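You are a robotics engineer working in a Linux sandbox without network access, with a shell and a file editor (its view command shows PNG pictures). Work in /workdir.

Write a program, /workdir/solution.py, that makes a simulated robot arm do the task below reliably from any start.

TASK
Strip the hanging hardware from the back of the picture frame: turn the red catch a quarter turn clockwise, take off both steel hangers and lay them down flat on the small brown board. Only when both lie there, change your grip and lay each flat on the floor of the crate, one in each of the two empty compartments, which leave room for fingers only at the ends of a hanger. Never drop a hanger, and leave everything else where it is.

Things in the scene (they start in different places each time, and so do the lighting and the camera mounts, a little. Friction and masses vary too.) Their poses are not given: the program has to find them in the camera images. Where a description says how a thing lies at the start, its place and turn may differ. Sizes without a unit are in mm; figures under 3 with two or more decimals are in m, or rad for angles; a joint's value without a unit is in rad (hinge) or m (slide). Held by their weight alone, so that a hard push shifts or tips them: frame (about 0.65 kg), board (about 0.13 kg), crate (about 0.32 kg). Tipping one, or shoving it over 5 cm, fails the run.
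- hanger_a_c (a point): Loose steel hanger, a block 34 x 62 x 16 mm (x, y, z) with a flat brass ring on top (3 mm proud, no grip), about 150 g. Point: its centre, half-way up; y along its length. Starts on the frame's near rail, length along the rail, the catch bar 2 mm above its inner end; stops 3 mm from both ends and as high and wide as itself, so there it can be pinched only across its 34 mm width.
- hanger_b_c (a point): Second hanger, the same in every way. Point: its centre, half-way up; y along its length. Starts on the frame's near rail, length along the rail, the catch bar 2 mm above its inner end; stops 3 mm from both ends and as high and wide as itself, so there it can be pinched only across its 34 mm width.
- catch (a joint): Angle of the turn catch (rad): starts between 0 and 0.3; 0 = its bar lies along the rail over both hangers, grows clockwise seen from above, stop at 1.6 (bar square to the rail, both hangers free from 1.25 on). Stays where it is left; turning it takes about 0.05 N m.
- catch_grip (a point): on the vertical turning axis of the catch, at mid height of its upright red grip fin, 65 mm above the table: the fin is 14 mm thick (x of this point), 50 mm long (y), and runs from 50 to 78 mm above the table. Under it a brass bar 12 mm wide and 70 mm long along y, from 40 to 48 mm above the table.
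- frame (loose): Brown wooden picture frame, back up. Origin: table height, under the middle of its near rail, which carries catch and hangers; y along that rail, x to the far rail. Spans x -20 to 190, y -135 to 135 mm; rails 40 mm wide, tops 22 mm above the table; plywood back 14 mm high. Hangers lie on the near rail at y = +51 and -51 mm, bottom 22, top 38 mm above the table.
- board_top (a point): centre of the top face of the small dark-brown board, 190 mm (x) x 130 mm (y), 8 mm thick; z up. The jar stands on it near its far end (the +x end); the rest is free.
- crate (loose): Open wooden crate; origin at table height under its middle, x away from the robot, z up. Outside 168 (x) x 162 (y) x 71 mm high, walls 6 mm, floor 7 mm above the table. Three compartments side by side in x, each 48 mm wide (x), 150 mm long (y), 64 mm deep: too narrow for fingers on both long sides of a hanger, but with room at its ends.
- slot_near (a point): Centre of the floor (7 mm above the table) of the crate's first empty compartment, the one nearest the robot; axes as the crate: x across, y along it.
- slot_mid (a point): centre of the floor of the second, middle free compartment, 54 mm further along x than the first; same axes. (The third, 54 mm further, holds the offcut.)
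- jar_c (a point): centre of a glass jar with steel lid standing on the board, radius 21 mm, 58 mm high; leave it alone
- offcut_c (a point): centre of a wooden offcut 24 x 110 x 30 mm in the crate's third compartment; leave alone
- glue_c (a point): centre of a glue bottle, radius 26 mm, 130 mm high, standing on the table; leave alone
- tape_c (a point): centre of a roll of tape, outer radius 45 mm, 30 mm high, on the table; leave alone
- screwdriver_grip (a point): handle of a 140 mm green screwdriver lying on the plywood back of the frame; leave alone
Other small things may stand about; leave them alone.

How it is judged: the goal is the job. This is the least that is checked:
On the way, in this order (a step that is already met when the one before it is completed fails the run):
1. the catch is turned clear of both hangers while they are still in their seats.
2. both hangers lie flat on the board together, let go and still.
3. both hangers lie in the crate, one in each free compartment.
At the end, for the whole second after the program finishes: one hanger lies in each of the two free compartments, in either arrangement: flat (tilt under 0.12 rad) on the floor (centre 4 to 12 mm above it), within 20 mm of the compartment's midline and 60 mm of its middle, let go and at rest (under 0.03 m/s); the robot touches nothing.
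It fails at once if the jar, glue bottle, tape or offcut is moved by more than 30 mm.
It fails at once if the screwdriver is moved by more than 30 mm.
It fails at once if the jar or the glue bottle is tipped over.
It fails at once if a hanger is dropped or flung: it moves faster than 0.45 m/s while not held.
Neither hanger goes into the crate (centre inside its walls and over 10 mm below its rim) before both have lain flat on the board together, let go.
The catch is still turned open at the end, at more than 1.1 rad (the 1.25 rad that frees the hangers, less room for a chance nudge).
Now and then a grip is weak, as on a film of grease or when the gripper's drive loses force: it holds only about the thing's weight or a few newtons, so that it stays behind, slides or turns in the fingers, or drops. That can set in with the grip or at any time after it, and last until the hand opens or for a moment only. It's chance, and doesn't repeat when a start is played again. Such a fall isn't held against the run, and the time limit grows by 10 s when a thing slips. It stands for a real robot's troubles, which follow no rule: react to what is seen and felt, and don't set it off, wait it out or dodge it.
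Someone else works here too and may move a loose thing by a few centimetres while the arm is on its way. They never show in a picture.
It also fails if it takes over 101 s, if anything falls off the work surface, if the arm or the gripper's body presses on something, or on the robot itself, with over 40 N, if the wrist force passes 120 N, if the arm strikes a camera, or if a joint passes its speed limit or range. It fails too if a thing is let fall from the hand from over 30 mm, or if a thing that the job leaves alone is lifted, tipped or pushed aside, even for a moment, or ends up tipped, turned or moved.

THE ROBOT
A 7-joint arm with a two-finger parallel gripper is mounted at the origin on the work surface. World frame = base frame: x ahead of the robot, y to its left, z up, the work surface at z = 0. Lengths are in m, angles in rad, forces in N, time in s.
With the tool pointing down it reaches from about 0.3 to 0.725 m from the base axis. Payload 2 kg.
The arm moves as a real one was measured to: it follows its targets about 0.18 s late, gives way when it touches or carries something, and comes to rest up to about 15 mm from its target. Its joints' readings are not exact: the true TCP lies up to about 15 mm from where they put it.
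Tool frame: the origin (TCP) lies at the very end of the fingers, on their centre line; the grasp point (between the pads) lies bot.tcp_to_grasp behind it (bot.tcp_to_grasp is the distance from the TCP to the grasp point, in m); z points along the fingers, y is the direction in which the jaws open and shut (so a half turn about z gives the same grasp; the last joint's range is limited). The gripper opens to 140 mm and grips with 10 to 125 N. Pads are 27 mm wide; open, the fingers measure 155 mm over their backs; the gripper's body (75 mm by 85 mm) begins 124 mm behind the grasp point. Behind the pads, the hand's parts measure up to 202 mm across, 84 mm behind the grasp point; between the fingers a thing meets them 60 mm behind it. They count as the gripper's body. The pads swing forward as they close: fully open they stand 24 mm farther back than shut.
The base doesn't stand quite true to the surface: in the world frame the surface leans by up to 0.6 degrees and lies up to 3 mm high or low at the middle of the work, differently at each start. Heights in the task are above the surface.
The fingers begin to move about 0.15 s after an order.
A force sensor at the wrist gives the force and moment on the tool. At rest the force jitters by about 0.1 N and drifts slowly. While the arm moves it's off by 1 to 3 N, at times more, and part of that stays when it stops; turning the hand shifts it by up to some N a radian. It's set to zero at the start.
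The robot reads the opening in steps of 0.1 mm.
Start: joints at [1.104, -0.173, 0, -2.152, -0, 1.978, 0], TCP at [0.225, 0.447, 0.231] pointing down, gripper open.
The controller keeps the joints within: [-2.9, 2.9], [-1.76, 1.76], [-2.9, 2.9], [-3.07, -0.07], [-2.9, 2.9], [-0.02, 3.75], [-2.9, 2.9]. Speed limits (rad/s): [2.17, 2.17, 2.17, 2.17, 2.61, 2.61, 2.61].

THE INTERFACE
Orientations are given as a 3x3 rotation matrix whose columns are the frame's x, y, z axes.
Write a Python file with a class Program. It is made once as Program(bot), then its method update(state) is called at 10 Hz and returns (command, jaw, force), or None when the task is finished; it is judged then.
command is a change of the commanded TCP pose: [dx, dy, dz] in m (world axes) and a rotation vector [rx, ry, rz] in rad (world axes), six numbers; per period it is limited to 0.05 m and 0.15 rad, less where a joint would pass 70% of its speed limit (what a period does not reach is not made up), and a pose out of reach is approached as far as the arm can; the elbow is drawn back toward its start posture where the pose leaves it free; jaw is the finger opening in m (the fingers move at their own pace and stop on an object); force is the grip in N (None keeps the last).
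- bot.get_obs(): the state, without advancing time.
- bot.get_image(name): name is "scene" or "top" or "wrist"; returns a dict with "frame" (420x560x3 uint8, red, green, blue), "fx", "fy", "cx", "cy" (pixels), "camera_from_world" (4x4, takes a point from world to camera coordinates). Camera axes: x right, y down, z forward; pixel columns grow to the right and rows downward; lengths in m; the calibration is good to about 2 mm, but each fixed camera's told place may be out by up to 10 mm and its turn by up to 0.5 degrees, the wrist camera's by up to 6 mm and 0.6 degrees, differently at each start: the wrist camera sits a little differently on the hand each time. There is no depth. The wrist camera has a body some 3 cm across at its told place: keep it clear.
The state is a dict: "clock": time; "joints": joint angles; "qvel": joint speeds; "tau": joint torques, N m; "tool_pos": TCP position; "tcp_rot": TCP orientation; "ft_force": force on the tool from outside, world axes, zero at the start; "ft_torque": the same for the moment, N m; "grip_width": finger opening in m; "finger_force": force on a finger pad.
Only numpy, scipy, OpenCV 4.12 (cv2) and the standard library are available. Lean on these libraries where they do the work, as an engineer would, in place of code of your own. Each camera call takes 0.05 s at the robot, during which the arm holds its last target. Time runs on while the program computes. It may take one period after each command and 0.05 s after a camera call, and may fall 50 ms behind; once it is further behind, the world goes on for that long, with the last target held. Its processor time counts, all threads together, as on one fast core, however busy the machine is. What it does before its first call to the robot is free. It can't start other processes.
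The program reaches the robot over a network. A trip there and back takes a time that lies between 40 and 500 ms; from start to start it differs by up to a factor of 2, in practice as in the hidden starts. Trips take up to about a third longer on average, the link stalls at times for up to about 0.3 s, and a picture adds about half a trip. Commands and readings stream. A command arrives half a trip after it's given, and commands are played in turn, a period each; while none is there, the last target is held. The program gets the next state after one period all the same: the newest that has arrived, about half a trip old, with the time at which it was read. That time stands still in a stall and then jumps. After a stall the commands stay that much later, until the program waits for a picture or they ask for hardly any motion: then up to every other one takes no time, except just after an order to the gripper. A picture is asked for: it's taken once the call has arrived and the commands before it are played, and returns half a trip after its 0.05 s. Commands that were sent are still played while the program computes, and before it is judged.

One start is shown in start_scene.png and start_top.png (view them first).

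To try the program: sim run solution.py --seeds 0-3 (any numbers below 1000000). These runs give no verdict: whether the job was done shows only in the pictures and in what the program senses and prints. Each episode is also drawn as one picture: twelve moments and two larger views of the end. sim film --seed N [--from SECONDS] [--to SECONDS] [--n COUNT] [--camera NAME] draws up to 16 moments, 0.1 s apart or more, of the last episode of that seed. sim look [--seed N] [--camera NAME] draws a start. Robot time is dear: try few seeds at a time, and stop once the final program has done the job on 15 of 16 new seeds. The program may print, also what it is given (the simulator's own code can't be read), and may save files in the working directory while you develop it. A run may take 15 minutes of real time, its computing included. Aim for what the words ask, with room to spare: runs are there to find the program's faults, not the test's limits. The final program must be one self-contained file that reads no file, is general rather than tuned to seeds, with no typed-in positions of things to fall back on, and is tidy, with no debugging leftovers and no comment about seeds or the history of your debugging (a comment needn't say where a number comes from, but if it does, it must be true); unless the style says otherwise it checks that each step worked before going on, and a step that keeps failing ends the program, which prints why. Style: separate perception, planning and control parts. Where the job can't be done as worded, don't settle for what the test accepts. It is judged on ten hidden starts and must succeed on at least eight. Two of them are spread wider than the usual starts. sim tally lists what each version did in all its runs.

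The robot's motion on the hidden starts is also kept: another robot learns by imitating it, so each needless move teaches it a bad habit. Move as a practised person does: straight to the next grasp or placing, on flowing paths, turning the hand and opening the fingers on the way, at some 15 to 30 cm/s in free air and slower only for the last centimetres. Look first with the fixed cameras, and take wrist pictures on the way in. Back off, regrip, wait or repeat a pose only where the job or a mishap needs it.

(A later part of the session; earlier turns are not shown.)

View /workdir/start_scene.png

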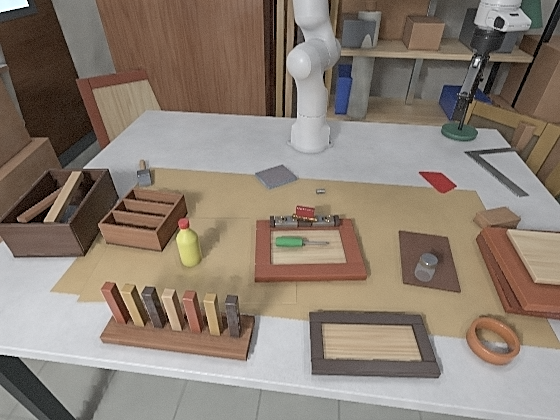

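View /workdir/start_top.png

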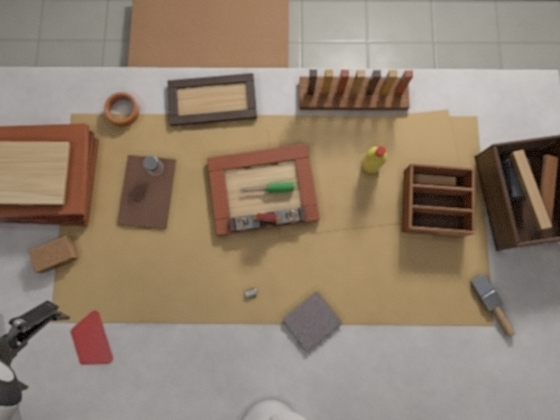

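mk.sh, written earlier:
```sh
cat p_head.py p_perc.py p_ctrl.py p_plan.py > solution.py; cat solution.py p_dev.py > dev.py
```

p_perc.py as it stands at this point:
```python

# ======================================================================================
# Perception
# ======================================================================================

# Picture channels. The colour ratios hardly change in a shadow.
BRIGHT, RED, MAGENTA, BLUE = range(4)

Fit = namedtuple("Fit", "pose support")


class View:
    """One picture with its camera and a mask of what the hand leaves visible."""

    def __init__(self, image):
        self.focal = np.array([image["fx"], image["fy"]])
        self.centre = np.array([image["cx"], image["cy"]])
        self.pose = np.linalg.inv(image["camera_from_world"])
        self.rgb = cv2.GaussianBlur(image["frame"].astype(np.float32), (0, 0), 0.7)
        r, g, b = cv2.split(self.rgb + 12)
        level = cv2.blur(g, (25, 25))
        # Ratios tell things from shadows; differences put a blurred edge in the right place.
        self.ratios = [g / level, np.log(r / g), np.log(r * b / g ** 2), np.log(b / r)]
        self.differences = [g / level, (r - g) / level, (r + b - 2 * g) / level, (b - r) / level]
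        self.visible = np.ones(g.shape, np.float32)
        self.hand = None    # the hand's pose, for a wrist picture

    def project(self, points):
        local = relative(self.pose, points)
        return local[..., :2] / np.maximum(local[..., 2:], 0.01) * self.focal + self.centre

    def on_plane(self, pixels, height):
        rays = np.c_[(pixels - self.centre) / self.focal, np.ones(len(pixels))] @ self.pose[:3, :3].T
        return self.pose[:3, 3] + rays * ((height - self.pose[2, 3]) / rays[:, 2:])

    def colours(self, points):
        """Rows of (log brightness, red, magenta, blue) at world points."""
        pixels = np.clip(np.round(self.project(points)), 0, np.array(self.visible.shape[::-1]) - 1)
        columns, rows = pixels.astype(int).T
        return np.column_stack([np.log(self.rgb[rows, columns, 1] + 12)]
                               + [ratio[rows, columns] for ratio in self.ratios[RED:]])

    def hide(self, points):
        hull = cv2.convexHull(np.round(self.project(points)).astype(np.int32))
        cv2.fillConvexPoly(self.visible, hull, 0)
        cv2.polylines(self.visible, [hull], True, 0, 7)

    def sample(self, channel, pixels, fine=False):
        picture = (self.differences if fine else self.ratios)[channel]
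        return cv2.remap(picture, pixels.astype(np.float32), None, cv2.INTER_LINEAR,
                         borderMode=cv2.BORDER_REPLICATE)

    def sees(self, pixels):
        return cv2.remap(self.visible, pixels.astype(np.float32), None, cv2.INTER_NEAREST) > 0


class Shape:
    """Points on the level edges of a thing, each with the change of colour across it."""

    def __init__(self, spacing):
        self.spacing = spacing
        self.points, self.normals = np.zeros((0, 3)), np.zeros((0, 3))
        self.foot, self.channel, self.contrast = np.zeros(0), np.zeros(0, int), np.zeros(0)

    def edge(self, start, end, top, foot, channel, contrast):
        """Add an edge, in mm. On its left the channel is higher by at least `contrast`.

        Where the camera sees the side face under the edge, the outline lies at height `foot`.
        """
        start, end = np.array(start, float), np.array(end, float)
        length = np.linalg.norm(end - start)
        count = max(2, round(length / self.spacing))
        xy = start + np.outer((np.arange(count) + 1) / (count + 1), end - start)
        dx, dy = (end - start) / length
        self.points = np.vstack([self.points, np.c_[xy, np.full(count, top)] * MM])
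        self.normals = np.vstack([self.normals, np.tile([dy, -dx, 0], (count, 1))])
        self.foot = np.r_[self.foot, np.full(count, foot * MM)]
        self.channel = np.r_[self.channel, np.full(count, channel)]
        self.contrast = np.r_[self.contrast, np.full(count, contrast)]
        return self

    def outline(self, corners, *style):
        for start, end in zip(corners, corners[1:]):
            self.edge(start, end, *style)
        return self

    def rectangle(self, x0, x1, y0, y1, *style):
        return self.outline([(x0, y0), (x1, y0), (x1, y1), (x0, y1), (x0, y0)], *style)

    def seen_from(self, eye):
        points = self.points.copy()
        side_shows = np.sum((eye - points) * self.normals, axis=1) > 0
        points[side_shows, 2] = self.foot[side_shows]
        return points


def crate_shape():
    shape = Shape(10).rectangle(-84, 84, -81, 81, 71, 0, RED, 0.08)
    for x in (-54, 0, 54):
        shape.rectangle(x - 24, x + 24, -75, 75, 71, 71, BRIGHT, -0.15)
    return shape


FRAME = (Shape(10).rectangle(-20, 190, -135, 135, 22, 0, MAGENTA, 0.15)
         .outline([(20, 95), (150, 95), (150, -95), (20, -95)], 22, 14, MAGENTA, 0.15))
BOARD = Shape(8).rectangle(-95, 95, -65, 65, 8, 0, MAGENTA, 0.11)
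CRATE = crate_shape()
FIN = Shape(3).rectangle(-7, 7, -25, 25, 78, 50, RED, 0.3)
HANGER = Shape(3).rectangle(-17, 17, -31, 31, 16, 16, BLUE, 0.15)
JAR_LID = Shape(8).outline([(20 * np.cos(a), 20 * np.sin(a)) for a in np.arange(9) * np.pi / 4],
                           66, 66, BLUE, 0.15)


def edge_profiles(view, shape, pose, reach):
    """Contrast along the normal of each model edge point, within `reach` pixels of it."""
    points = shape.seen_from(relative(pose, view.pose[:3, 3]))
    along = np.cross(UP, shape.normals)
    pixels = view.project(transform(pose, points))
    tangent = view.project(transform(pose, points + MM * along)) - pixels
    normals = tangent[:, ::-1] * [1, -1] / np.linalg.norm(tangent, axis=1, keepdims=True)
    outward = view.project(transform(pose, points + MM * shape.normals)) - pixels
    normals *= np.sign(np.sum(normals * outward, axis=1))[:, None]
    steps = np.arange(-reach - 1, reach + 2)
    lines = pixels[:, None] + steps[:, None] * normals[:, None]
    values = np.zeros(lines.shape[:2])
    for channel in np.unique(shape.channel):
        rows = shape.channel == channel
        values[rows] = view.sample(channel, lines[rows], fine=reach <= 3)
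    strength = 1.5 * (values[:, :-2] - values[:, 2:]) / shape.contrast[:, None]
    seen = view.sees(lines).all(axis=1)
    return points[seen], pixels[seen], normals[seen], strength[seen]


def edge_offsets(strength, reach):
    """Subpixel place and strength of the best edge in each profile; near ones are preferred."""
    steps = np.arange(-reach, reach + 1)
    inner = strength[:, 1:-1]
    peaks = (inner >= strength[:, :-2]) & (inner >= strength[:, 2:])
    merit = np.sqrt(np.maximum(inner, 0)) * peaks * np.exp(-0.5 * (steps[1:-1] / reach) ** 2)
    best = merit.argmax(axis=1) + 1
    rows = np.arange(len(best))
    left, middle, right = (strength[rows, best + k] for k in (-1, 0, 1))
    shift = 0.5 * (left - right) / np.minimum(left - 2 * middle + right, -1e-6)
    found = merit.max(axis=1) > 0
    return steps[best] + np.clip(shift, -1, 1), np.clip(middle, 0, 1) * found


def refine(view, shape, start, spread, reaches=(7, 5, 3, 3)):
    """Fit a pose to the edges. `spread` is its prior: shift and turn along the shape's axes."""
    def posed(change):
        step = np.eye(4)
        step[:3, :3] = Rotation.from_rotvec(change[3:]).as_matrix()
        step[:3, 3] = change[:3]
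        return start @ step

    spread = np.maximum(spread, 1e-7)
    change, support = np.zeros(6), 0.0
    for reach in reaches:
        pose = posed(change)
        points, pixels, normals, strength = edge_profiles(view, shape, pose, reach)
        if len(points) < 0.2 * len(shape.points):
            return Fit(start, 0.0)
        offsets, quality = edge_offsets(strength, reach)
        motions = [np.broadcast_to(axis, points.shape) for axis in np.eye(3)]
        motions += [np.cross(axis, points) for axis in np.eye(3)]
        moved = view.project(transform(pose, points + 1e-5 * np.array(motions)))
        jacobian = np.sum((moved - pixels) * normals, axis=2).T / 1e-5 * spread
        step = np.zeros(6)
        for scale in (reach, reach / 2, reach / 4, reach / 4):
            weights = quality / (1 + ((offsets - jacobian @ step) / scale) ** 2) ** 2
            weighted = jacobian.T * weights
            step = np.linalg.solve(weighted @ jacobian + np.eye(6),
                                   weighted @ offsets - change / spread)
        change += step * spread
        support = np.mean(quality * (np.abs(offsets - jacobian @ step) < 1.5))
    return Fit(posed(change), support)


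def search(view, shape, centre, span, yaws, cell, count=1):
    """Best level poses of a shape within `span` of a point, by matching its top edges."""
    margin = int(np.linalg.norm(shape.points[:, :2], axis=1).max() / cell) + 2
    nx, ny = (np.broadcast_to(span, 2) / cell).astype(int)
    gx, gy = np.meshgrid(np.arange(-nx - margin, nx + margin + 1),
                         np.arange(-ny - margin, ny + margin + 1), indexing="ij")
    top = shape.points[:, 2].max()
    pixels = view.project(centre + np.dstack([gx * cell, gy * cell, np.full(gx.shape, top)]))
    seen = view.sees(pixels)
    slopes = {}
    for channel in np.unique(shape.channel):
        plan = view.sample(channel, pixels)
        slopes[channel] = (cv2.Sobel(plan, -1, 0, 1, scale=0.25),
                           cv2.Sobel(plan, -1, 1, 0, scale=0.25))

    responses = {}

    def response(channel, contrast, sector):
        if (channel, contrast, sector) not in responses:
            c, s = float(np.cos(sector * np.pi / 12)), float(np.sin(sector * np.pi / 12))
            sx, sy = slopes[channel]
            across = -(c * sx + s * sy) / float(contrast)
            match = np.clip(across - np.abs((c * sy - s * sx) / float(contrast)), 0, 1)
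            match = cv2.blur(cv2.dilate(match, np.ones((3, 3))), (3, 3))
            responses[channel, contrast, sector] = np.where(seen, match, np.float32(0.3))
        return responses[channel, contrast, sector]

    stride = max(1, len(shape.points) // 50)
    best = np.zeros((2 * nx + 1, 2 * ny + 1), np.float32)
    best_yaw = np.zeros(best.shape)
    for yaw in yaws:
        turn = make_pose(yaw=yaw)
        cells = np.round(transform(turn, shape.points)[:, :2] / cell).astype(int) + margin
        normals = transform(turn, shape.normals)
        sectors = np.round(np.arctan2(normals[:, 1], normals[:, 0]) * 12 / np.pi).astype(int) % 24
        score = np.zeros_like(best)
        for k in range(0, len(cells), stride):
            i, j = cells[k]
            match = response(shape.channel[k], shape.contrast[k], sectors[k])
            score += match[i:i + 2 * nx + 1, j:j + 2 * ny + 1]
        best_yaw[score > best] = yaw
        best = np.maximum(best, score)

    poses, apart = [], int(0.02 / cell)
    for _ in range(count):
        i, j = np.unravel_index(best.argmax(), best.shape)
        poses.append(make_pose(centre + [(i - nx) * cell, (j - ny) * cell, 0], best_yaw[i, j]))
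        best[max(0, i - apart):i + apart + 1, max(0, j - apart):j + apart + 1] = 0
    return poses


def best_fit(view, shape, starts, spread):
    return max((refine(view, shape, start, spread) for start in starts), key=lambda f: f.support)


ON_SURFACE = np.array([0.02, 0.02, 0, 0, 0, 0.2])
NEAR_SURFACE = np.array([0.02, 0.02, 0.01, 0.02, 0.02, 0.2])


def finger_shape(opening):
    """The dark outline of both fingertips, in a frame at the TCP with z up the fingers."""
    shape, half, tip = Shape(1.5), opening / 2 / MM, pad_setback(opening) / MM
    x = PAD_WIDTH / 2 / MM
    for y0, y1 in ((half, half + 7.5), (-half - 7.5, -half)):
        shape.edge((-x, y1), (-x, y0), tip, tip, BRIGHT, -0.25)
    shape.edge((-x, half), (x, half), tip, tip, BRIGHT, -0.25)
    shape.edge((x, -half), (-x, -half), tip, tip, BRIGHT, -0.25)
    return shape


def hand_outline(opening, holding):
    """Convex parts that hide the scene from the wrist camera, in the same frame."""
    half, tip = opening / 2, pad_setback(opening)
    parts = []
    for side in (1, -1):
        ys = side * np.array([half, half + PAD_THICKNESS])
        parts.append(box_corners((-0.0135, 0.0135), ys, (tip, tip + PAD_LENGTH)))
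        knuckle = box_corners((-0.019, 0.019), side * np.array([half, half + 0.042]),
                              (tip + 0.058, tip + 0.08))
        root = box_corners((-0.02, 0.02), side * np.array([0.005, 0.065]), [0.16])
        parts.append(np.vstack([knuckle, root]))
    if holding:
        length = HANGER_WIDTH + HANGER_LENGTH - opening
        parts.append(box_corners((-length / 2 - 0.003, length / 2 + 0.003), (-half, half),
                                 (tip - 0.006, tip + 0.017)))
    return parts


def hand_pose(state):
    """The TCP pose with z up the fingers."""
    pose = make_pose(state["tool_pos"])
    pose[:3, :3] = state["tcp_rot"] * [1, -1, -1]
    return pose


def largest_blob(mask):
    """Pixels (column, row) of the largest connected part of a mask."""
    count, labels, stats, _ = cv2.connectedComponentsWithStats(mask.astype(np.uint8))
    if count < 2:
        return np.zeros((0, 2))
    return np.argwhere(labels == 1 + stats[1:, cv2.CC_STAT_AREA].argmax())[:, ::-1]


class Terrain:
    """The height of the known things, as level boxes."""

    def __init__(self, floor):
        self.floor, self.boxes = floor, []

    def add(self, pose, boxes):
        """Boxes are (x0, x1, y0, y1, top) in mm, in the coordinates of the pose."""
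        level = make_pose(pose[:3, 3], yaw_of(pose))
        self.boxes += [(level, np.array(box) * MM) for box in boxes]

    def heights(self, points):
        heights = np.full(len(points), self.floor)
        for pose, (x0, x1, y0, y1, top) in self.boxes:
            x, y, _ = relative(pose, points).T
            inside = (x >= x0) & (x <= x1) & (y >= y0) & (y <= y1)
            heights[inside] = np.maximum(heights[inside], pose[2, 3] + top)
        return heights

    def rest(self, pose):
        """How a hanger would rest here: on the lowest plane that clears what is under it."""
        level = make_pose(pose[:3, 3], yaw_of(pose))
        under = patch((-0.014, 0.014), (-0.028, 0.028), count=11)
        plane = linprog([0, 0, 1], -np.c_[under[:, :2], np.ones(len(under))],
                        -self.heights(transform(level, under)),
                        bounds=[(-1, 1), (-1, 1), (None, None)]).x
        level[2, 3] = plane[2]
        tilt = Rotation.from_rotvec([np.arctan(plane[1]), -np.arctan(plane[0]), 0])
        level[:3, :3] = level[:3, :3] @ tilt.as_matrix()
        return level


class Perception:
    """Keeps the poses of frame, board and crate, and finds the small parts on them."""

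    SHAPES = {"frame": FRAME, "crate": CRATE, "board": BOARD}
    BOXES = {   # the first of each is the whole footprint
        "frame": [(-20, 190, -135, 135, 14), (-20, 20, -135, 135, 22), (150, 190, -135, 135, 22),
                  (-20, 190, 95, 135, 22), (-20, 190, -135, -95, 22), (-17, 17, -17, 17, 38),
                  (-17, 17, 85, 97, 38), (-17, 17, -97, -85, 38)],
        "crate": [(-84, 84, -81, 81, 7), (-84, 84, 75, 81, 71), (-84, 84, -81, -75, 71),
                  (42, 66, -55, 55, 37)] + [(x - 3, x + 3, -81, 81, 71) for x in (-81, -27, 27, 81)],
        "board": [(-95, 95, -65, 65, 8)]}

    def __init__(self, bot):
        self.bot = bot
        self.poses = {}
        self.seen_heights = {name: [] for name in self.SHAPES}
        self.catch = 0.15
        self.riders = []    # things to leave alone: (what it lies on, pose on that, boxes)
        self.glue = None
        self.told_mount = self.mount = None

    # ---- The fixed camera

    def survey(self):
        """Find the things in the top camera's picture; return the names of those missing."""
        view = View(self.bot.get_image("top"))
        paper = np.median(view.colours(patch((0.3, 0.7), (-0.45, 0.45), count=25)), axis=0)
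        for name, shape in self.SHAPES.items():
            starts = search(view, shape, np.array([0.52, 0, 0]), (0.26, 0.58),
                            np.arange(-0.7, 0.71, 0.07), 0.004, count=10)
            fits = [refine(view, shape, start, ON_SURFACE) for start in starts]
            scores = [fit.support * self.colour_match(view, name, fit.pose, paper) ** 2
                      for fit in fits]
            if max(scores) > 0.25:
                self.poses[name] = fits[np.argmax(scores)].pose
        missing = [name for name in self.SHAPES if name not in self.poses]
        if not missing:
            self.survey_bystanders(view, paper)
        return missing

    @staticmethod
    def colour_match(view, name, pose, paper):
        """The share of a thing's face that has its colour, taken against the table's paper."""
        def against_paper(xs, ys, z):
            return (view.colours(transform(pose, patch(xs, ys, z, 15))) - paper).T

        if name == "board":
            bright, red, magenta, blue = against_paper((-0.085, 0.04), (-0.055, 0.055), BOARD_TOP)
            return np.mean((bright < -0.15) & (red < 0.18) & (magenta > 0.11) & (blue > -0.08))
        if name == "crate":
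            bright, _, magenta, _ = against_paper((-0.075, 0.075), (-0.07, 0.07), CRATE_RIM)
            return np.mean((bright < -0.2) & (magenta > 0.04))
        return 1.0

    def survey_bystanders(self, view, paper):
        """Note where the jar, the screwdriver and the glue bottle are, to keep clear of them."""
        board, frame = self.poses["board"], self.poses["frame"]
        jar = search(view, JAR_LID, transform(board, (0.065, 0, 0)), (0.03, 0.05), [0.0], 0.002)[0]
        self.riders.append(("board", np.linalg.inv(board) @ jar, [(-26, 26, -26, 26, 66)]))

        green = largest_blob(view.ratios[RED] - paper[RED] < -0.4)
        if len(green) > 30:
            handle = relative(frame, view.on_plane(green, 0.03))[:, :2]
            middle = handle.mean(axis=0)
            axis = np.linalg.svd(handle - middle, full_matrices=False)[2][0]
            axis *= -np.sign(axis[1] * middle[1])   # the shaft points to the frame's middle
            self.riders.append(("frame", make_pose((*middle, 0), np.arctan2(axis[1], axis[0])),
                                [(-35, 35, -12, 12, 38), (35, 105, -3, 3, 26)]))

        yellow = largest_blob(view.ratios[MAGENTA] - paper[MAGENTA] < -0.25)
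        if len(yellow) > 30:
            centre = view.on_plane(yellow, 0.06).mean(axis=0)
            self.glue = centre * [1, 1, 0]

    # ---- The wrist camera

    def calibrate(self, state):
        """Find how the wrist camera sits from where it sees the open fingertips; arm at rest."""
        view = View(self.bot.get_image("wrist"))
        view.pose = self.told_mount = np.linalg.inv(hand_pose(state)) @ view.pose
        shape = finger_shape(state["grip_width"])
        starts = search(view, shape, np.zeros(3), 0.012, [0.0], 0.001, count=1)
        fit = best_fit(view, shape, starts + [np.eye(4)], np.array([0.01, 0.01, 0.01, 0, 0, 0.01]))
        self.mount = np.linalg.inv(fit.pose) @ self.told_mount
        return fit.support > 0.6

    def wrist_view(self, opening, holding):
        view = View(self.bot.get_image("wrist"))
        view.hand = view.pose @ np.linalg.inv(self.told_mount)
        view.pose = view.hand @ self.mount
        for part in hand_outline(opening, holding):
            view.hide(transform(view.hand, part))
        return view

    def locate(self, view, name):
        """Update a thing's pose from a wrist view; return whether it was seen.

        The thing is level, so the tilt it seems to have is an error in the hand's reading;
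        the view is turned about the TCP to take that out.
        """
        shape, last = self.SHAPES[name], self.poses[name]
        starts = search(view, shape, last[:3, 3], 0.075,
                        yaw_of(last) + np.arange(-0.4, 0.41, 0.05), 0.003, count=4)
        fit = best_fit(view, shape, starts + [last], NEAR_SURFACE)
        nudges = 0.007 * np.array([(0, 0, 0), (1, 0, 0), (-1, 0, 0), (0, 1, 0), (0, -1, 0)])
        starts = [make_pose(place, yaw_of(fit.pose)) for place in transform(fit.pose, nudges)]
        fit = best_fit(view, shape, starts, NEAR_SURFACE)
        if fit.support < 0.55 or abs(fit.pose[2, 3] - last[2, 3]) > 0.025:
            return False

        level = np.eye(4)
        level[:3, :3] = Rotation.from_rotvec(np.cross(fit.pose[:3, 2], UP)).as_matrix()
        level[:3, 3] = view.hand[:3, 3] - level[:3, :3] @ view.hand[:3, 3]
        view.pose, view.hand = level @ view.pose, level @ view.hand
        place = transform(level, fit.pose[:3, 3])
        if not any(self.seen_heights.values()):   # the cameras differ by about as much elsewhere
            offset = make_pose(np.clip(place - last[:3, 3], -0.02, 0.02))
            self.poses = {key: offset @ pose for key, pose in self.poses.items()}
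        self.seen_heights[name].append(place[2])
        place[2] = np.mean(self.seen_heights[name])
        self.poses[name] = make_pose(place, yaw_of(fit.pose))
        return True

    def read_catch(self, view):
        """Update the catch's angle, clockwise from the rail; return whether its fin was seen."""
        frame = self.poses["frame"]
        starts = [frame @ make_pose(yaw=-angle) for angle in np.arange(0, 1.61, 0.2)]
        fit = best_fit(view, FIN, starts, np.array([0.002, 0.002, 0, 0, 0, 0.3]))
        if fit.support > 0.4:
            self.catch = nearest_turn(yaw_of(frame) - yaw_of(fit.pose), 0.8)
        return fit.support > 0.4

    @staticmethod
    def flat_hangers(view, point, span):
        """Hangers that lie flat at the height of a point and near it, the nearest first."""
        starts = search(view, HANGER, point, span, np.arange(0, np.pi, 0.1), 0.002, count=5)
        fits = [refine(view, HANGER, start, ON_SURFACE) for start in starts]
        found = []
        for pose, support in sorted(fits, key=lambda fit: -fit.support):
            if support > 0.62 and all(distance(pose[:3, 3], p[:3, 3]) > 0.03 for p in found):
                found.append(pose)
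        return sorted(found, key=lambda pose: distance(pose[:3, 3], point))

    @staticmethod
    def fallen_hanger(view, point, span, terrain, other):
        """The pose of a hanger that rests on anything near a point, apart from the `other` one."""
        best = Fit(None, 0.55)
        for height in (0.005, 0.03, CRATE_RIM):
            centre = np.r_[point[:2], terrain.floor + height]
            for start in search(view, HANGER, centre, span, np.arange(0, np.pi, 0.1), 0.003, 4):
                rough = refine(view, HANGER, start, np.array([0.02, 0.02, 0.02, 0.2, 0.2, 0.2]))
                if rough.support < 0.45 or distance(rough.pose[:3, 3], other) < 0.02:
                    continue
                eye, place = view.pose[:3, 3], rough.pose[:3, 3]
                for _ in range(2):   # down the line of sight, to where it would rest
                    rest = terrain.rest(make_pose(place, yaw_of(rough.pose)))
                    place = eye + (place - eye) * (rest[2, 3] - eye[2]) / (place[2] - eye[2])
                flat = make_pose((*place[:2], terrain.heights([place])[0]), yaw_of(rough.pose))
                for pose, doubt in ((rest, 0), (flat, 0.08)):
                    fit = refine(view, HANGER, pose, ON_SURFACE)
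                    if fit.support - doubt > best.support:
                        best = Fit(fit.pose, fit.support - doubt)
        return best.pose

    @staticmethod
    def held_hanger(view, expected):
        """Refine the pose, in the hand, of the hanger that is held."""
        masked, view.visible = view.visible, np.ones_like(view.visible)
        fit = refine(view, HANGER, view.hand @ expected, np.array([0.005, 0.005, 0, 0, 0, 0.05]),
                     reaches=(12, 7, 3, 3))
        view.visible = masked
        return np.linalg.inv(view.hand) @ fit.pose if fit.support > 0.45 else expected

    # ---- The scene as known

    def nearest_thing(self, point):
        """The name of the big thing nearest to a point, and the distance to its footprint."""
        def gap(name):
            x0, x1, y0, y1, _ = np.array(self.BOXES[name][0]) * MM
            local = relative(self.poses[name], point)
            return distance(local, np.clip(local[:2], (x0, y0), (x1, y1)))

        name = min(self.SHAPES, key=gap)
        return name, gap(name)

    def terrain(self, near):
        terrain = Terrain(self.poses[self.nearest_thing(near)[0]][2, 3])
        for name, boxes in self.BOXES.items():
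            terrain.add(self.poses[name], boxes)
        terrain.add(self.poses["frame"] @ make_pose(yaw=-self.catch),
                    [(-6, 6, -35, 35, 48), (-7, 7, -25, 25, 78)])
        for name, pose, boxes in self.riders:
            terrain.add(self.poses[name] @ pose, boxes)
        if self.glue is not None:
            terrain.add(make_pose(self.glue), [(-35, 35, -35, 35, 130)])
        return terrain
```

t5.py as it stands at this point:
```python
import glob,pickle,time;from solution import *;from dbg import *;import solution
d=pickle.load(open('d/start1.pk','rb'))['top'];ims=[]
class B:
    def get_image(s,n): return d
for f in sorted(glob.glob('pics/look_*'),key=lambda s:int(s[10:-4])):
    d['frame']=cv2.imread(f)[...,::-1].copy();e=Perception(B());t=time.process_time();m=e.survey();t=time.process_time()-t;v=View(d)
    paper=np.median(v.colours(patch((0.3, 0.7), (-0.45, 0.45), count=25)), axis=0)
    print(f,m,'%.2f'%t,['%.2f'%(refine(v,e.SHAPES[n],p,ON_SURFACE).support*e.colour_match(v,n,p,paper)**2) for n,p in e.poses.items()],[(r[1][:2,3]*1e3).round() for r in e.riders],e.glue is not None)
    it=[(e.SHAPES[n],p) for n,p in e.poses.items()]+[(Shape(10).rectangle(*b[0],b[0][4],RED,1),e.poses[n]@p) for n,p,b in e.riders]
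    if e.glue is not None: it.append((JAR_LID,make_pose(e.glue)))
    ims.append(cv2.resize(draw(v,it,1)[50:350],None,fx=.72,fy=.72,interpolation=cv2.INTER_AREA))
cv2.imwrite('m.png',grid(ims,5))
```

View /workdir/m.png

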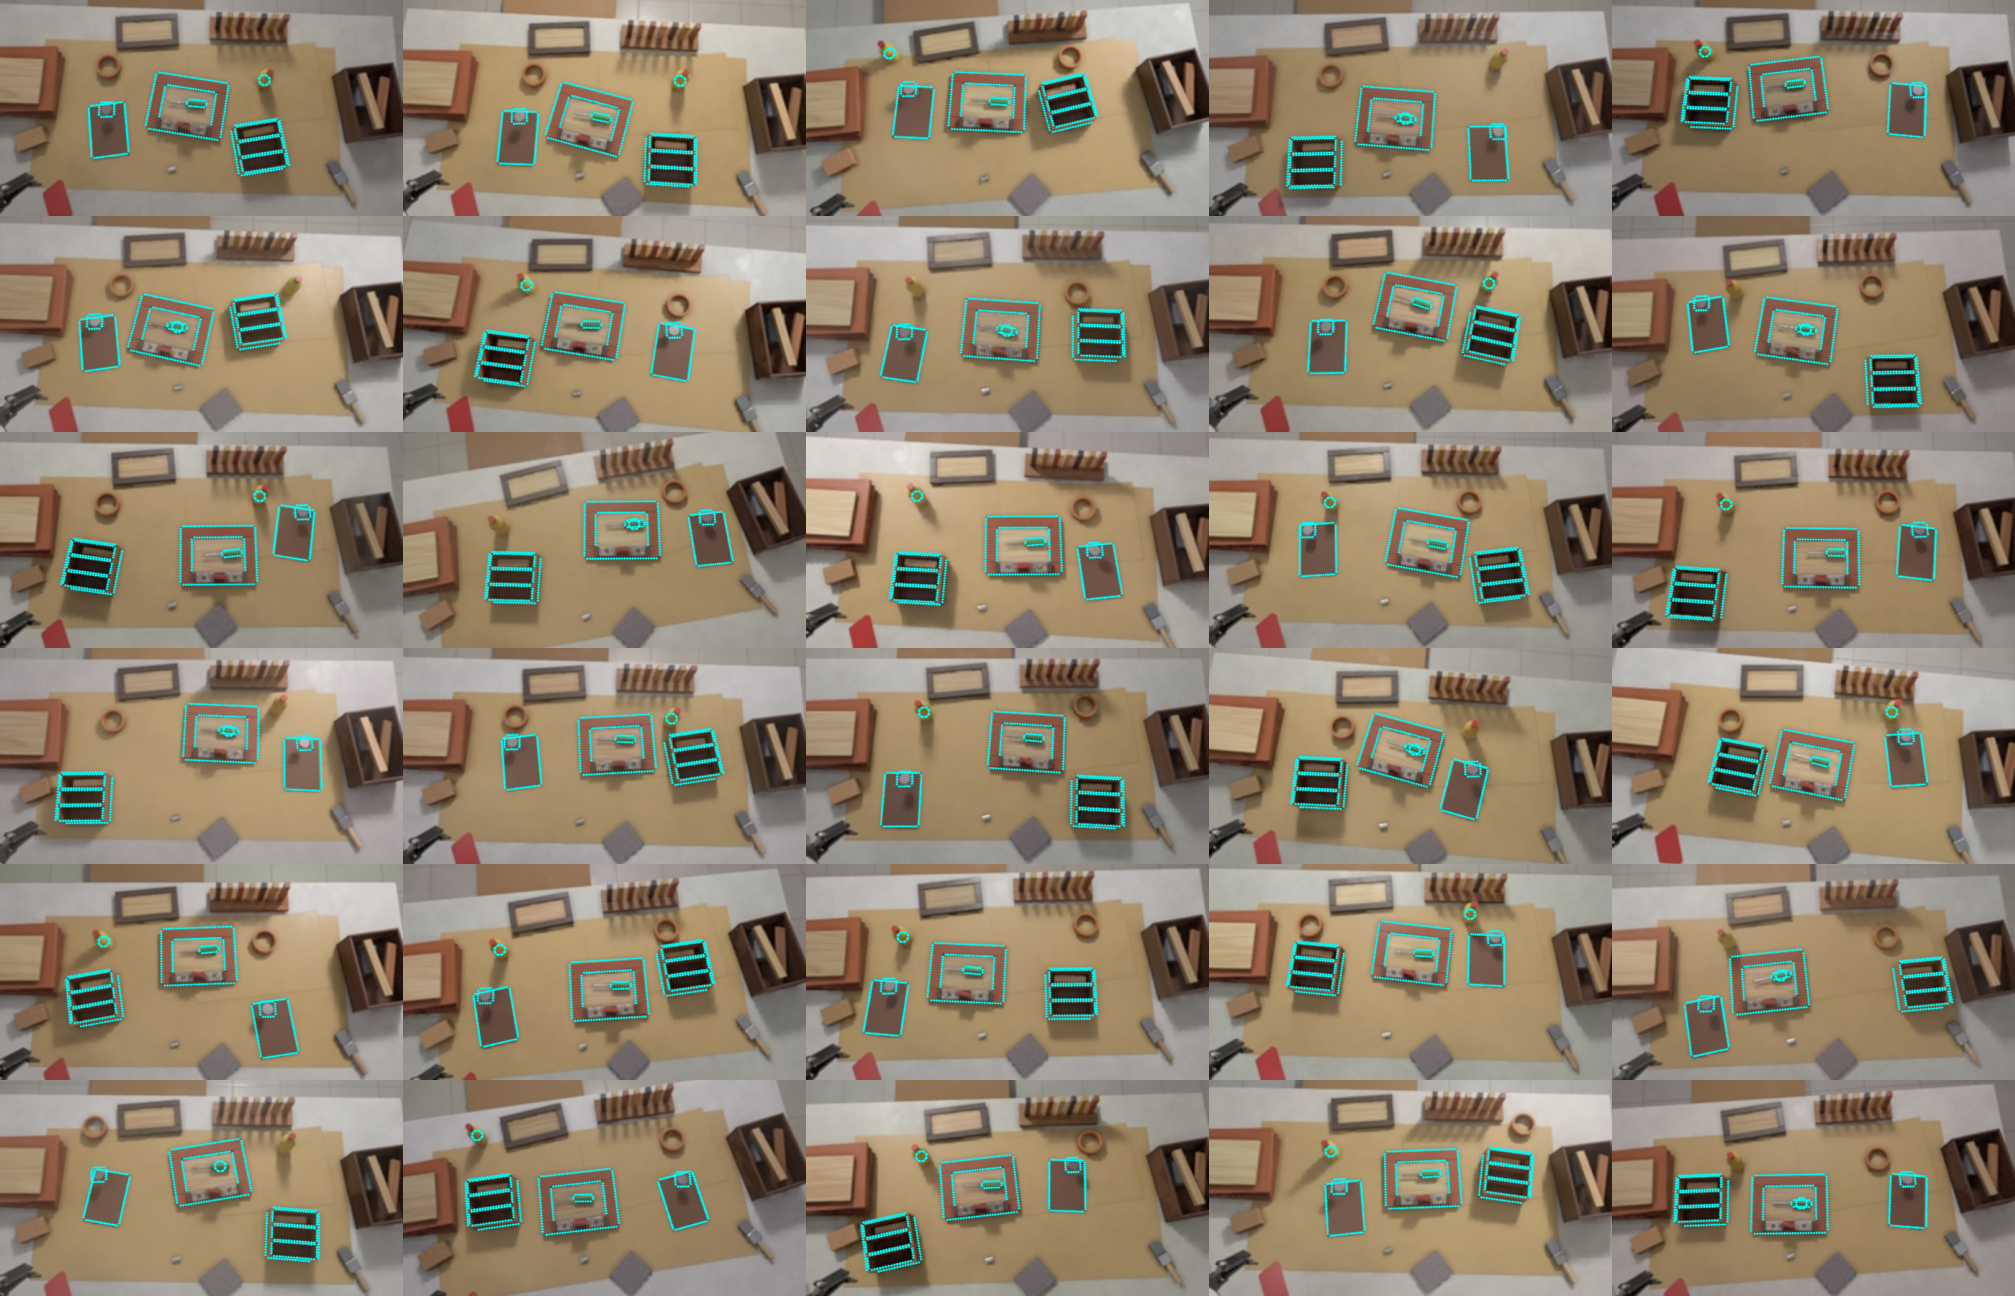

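```bash
cd /workdir; python3 - <<'E'
s=open('p_perc.py').read()
s=s.replace("""        green = largest_blob(view.ratios[RED] - paper[RED] < -0.4)
""","""        view.hide(transform(frame, box_corners((0.02, 0.17), (-0.115, 0.115), [RAIL_TOP])))
        on_frame = view.visible == 0
        green = largest_blob(on_frame & (view.ratios[RED] - paper[RED] < -0.3))
""").replace("largest_blob(view.ratios[MAGENTA] - paper[MAGENTA] < -0.25)","largest_blob(~on_frame & (view.ratios[MAGENTA] - paper[MAGENTA] < -0.2))")
open('p_perc.py','w').write(s)
E
sh mk.sh; sed -i 's/e.glue is not None)$/None if e.glue is None else (e.glue*1e3).round())/' t5.py; python3 t5.py | cut -c50-; sim run dev.py --seeds 1-4
```

```text
[array([ 59., -16.]), array([ 93., -30.])] [ 663. -270.    0.]
 [array([ 66., -14.]), array([ 96., -41.])] [ 659. -314.    0.]
 [array([68.,  8.]), array([ 82., -42.])] [782. 375.   0.]
 [array([ 68., -24.]), array([ 81., -37.])] [ 734. -364.    0.]
 [array([ 59., -19.]), array([ 92., -28.])] [788. 340.   0.]
 [array([64., -8.]), array([ 95., -21.])] [ 695. -370.    0.]
 [array([63., 18.]), array([ 87., -29.])] [718. 229.   0.]
 [array([68., -6.]), array([ 77., -21.])] [710. 280.   0.]
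 [array([59., -6.]), array([ 93., -22.])] [ 708. -329.    0.]
 [array([62., -4.]), array([ 88., -33.])] [707. 231.   0.]
 [array([60., -7.]), array([ 87., -48.])] [ 722. -257.    0.]
 [array([64., 18.]), array([100., -44.])] [637. 324.   0.]
 [array([67., 22.]), array([ 92., -41.])] [739. 274.   0.]
 [array([58., 18.]), array([ 78., -37.])] [713. 237.   0.]
 [array([67., 10.]), array([100., -51.])] [706. 261.   0.]
 [array([62., 10.]), array([ 87., -26.])] None
 [array([60., 13.]), array([ 97., -33.])] [ 697. -288.    0.]
 [array([ 64., -26.]), array([ 94., -23.])] [737. 249.   0.]
 [array([64., -4.]), array([ 93., -50.])] [ 654. -259.    0.]
 [array([69.,  8.]), array([ 96., -26.])] [ 721. -330.    0.]
 [array([64., 24.]), array([100., -39.])] [689. 298.   0.]
 [array([68.,  4.]), array([ 92., -43.])] [658. 321.   0.]
 [array([ 69., -20.]), array([ 91., -23.])] [707. 323.   0.]
 [array([ 65., -18.]), array([ 82., -41.])] [ 776. -265.    0.]
 [array([ 66., -29.]), array([ 99., -46.])] [699. 261.   0.]
 [array([64., 26.]), array([ 95., -40.])] [ 717. -351.    0.]
 [array([64., -6.]), array([ 91., -21.])] [775. 407.   0.]
 [array([ 60., -10.]), array([ 83., -46.])] [693. 257.   0.]
 [array([65.,  2.]), array([ 95., -29.])] [710. 234.   0.]
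 [array([63., 20.]), array([ 82., -44.])] [669. 226.   0.]
seed 1: ran (22.37 s, 0.16 s of it while the program computed)
  peaks (forces smoothed over 0.04 s; joint_speed as a share of its limit): {'wrist_N': 13.81, 'joint_speed': 0.51}
  printed:
      0.0     hanger frame [  0. -51.  22.] yaw 0.00 tilt 0.00 
      0.0     hanger frame [ 0. 51. 22.] yaw 0.00 tilt 0.00 
      3.2   locate frame True [551.1 -68.1   0.9] 0.186 z 0.9
      5.6   gripped [ 0.4  0.1 -1.8] 12.3 catch 0.25
      9.8   locate frame True [552.9 -71.2  -1.8] 0.192 z -4.4
      9.8     hanger frame [ -0.1 -50.8  22. ] yaw 0.01 tilt 0.00 
     11.8   gripped [ 0.1 -0.5  0.1] 33.2 catch 1.56
     13.9   locate board True [ 5.721e+02 -4.291e+02 -5.000e-01] -0.092 z -0.5
     15.8     hanger board [-6.6  1.9  8. ] yaw 0.00 tilt 0.00 
     16.2   set True [ 1.5  2.3 -0.2] inhand [ 0.5  0.  -4. ]
     18.8   locate frame True [557.9 -72.9   1.4] 0.201 z 7.6
     18.8     hanger frame [-1.4 56.7 22. ] yaw 0.00 tilt 0.00 
     20.8   gripped [ 0.7 -2.1 -0.8] 32.0 catch 1.56
     20.9 Traceback (most recent call last):
      File "/workdir/dev.py", line 1260, in update
        try: r=super().update(st)
               ~~~~~~~~~~~~~~^^^^
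      File "/workdir/dev.py", line 1235, in update
        return next(self.steps), self.arm.jaw, self.arm.grip_force
               ~~~~^^^^^^^^^^^^
      File "/workdir/dev.py", line 906, in run
        if (yield from self.next_step()):
            ^^^^^^^^^^^^^^^^^^^^^^^^^^^
      File "/workdir/dev.py", line 928, in next_step
        yield from self.transfer(first if len(due) == 2 and first.base == "frame" else nearest)
      File "/workdir/dev.py", line 1080, in transfer
        yield from self.lay_on_board(hanger)
      File "/workdir/dev.py", line 1156, in lay_on_board
        wanted_x = BOARD_SPOTS[other.on_board]
                   ~~~~~~~~~~~^^^^^^^^^^^^^^^^
    TypeError: tuple indices must be integers or slices, not numpy.bool
    
     20.9 saved run 4
seed 2: ran (24.61 s, 0.14 s of it while the program computed)
  peaks (forces smoothed over 0.04 s; joint_speed as a share of its limit): {'wrist_N': 15.15, 'joint_speed': 0.52}
  printed:
      0.0     hanger frame [  0. -51.  22.] yaw 0.00 tilt 0.00 
      0.0     hanger frame [-0. 51. 22.] yaw 0.00 tilt 0.00 
      2.5   locate frame True [468.   79.7  -0.6] -0.154 z -0.6
      4.5   gripped [ 0.2  0.1 -1. ] 12.4 catch 0.21
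      8.6   locate frame True [466.1  73.9  -1.7] -0.153 z -2.8
      8.6     hanger frame [ -0.1 -50.4  22. ] yaw 0.00 tilt 0.00 
     10.7   gripped [ 1.3 -1.1  0.1] 32.2 catch 1.54
     13.0   locate board True [ 513.7 -344.8   -3. ] -0.115 z -3.0
     15.0     hanger board [-6.9 -1.4  8. ] yaw 0.00 tilt 0.00 
     15.4   set True [ 0.6 -1.2  2. ] inhand [ 0.9  0.  -4. ]
     18.2   locate frame True [467.4  76.2  -0.9] -0.155 z 0.6
     18.2     hanger frame [ 0.3 52.7 22. ] yaw 0.00 tilt 0.00 
     20.9 Poor grip: 37.1 mm, 35 N
     22.9   gripped [ 1.1 -0.9  4.8] 32.0 catch 1.54
     23.0 Traceback (most recent call last):
      File "/workdir/dev.py", line 1260, in update
        try: r=super().update(st)
               ~~~~~~~~~~~~~~^^^^
      File "/workdir/dev.py", line 1235, in update
        return next(self.steps), self.arm.jaw, self.arm.grip_force
               ~~~~^^^^^^^^^^^^
      File "/workdir/dev.py", line 906, in run
        if (yield from self.next_step()):
            ^^^^^^^^^^^^^^^^^^^^^^^^^^^
      File "/workdir/dev.py", line 928, in next_step
        yield from self.transfer(first if len(due) == 2 and first.base == "frame" else nearest)
      File "/workdir/dev.py", line 1080, in transfer
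        yield from self.lay_on_board(hanger)
      File "/workdir/dev.py", line 1156, in lay_on_board
        wanted_x = BOARD_SPOTS[other.on_board]
                   ~~~~~~~~~~~^^^^^^^^^^^^^^^^
    TypeError: tuple indices must be integers or slices, not numpy.bool
    
     23.0 saved run 5
seed 3: ran (21.41 s, 0.15 s of it while the program computed)
  peaks (forces smoothed over 0.04 s; joint_speed as a share of its limit): {'wrist_N': 14.32, 'joint_speed': 0.46}
  printed:
      0.0     hanger frame [ 0. 51. 22.] yaw 0.00 tilt 0.00 
      0.0     hanger frame [  0. -51.  22.] yaw 0.00 tilt 0.00 
      3.0   locate frame True [ 460.1 -109.2   -3.1] 0.042 z -3.1
      4.9   gripped [-0.3 -0.8 -1.3] 12.4 catch 0.25
      8.8   locate frame True [ 461.5 -108.9   -3. ] 0.041 z -2.8
      8.8     hanger frame [-0.8 51.9 22. ] yaw -0.01 tilt 0.00 
     10.7   gripped [ 0.8 -0.4  0.7] 32.0 catch 1.55
     13.0   locate board True [508.6 314.8  -1.5] -0.072 z -1.5
     14.9     hanger board [-5.5  1.4  8. ] yaw 0.00 tilt 0.00 
     15.2   set True [ 2.4  1.2 -0.3] inhand [ 0.5  0.  -4.6]
     18.0   locate frame True [ 460.4 -110.4   -2.9] 0.039 z -2.8
     18.0     hanger frame [ -0.2 -51.5  22. ] yaw 0.02 tilt 0.00 
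     19.9   gripped [0.8 0.3 0. ] 32.2 catch 1.55
     20.0 Traceback (most recent call last):
      File "/workdir/dev.py", line 1260, in update
        try: r=super().update(st)
               ~~~~~~~~~~~~~~^^^^
      File "/workdir/dev.py", line 1235, in update
        return next(self.steps), self.arm.jaw, self.arm.grip_force
               ~~~~^^^^^^^^^^^^
      File "/workdir/dev.py", line 906, in run
        if (yield from self.next_step()):
            ^^^^^^^^^^^^^^^^^^^^^^^^^^^
      File "/workdir/dev.py", line 928, in next_step
        yield from self.transfer(first if len(due) == 2 and first.base == "frame" else nearest)
      File "/workdir/dev.py", line 1080, in transfer
        yield from self.lay_on_board(hanger)
      File "/workdir/dev.py", line 1156, in lay_on_board
        wanted_x = BOARD_SPOTS[other.on_board]
                   ~~~~~~~~~~~^^^^^^^^^^^^^^^^
    TypeError: tuple indices must be integers or slices, not numpy.bool
    
     20.0 saved run 2
seed 4: ran (21.29 s, 0.15 s of it while the program computed)
  peaks (forces smoothed over 0.04 s; joint_speed as a share of its limit): {'wrist_N': 9.06, 'joint_speed': 0.52}
  printed:
      0.0     hanger frame [  0. -51.  22.] yaw 0.00 tilt 0.00 
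      0.0     hanger frame [ 0. 51. 22.] yaw 0.00 tilt 0.00 
      3.2   locate frame True [ 5.692e+02 -1.213e+02  2.000e-01] -0.16 z 0.2
      5.7   gripped [ 1.   0.2 -1.9] 12.5 catch 0.22
      9.8   locate frame True [ 571.4 -123.8    1.4] -0.15 z 2.6
      9.8     hanger frame [  0.3 -49.8  22. ] yaw 0.01 tilt 0.00 
     11.8   gripped [ 2.5 -0.5  1.4] 32.2 catch 1.57
     13.5   locate board True [ 468.9 -364.1    4.1] 0.048 z 4.1
     15.0     hanger board [-5.5 -1.5  8. ] yaw 0.00 tilt 0.00 
     15.3   set True [ 1.7 -1.4 -2.1] inhand [ 0.2  0.  -5.3]
     17.5   locate frame True [579.3 -89.2   2.9] -0.151 z 5.9
     17.5     hanger frame [-0.3 17.7 22. ] yaw -0.00 tilt 0.00 
     19.8   gripped [ 1.7 -0.8  0.5] 32.2 catch 1.57
     19.9 Traceback (most recent call last):
      File "/workdir/dev.py", line 1260, in update
        try: r=super().update(st)
               ~~~~~~~~~~~~~~^^^^
      File "/workdir/dev.py", line 1235, in update
        return next(self.steps), self.arm.jaw, self.arm.grip_force
               ~~~~^^^^^^^^^^^^
      File "/workdir/dev.py", line 906, in run
        if (yield from self.next_step()):
            ^^^^^^^^^^^^^^^^^^^^^^^^^^^
      File "/workdir/dev.py", line 928, in next_step
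        yield from self.transfer(first if len(due) == 2 and first.base == "frame" else nearest)
      File "/workdir/dev.py", line 1080, in transfer
        yield from self.lay_on_board(hanger)
      File "/workdir/dev.py", line 1156, in lay_on_board
        wanted_x = BOARD_SPOTS[other.on_board]
                   ~~~~~~~~~~~^^^^^^^^^^^^^^^^
    TypeError: tuple indices must be integers or slices, not numpy.bool
    
     19.9 saved run 3
seed 1 drawn, picture: /workdir/pics/film_11_1.png
seed 2 drawn, picture: /workdir/pics/film_11_2.png
seed 3 drawn, picture: /workdir/pics/film_11_3.png
seed 4 drawn, picture: /workdir/pics/film_11_4.png
4 run
```

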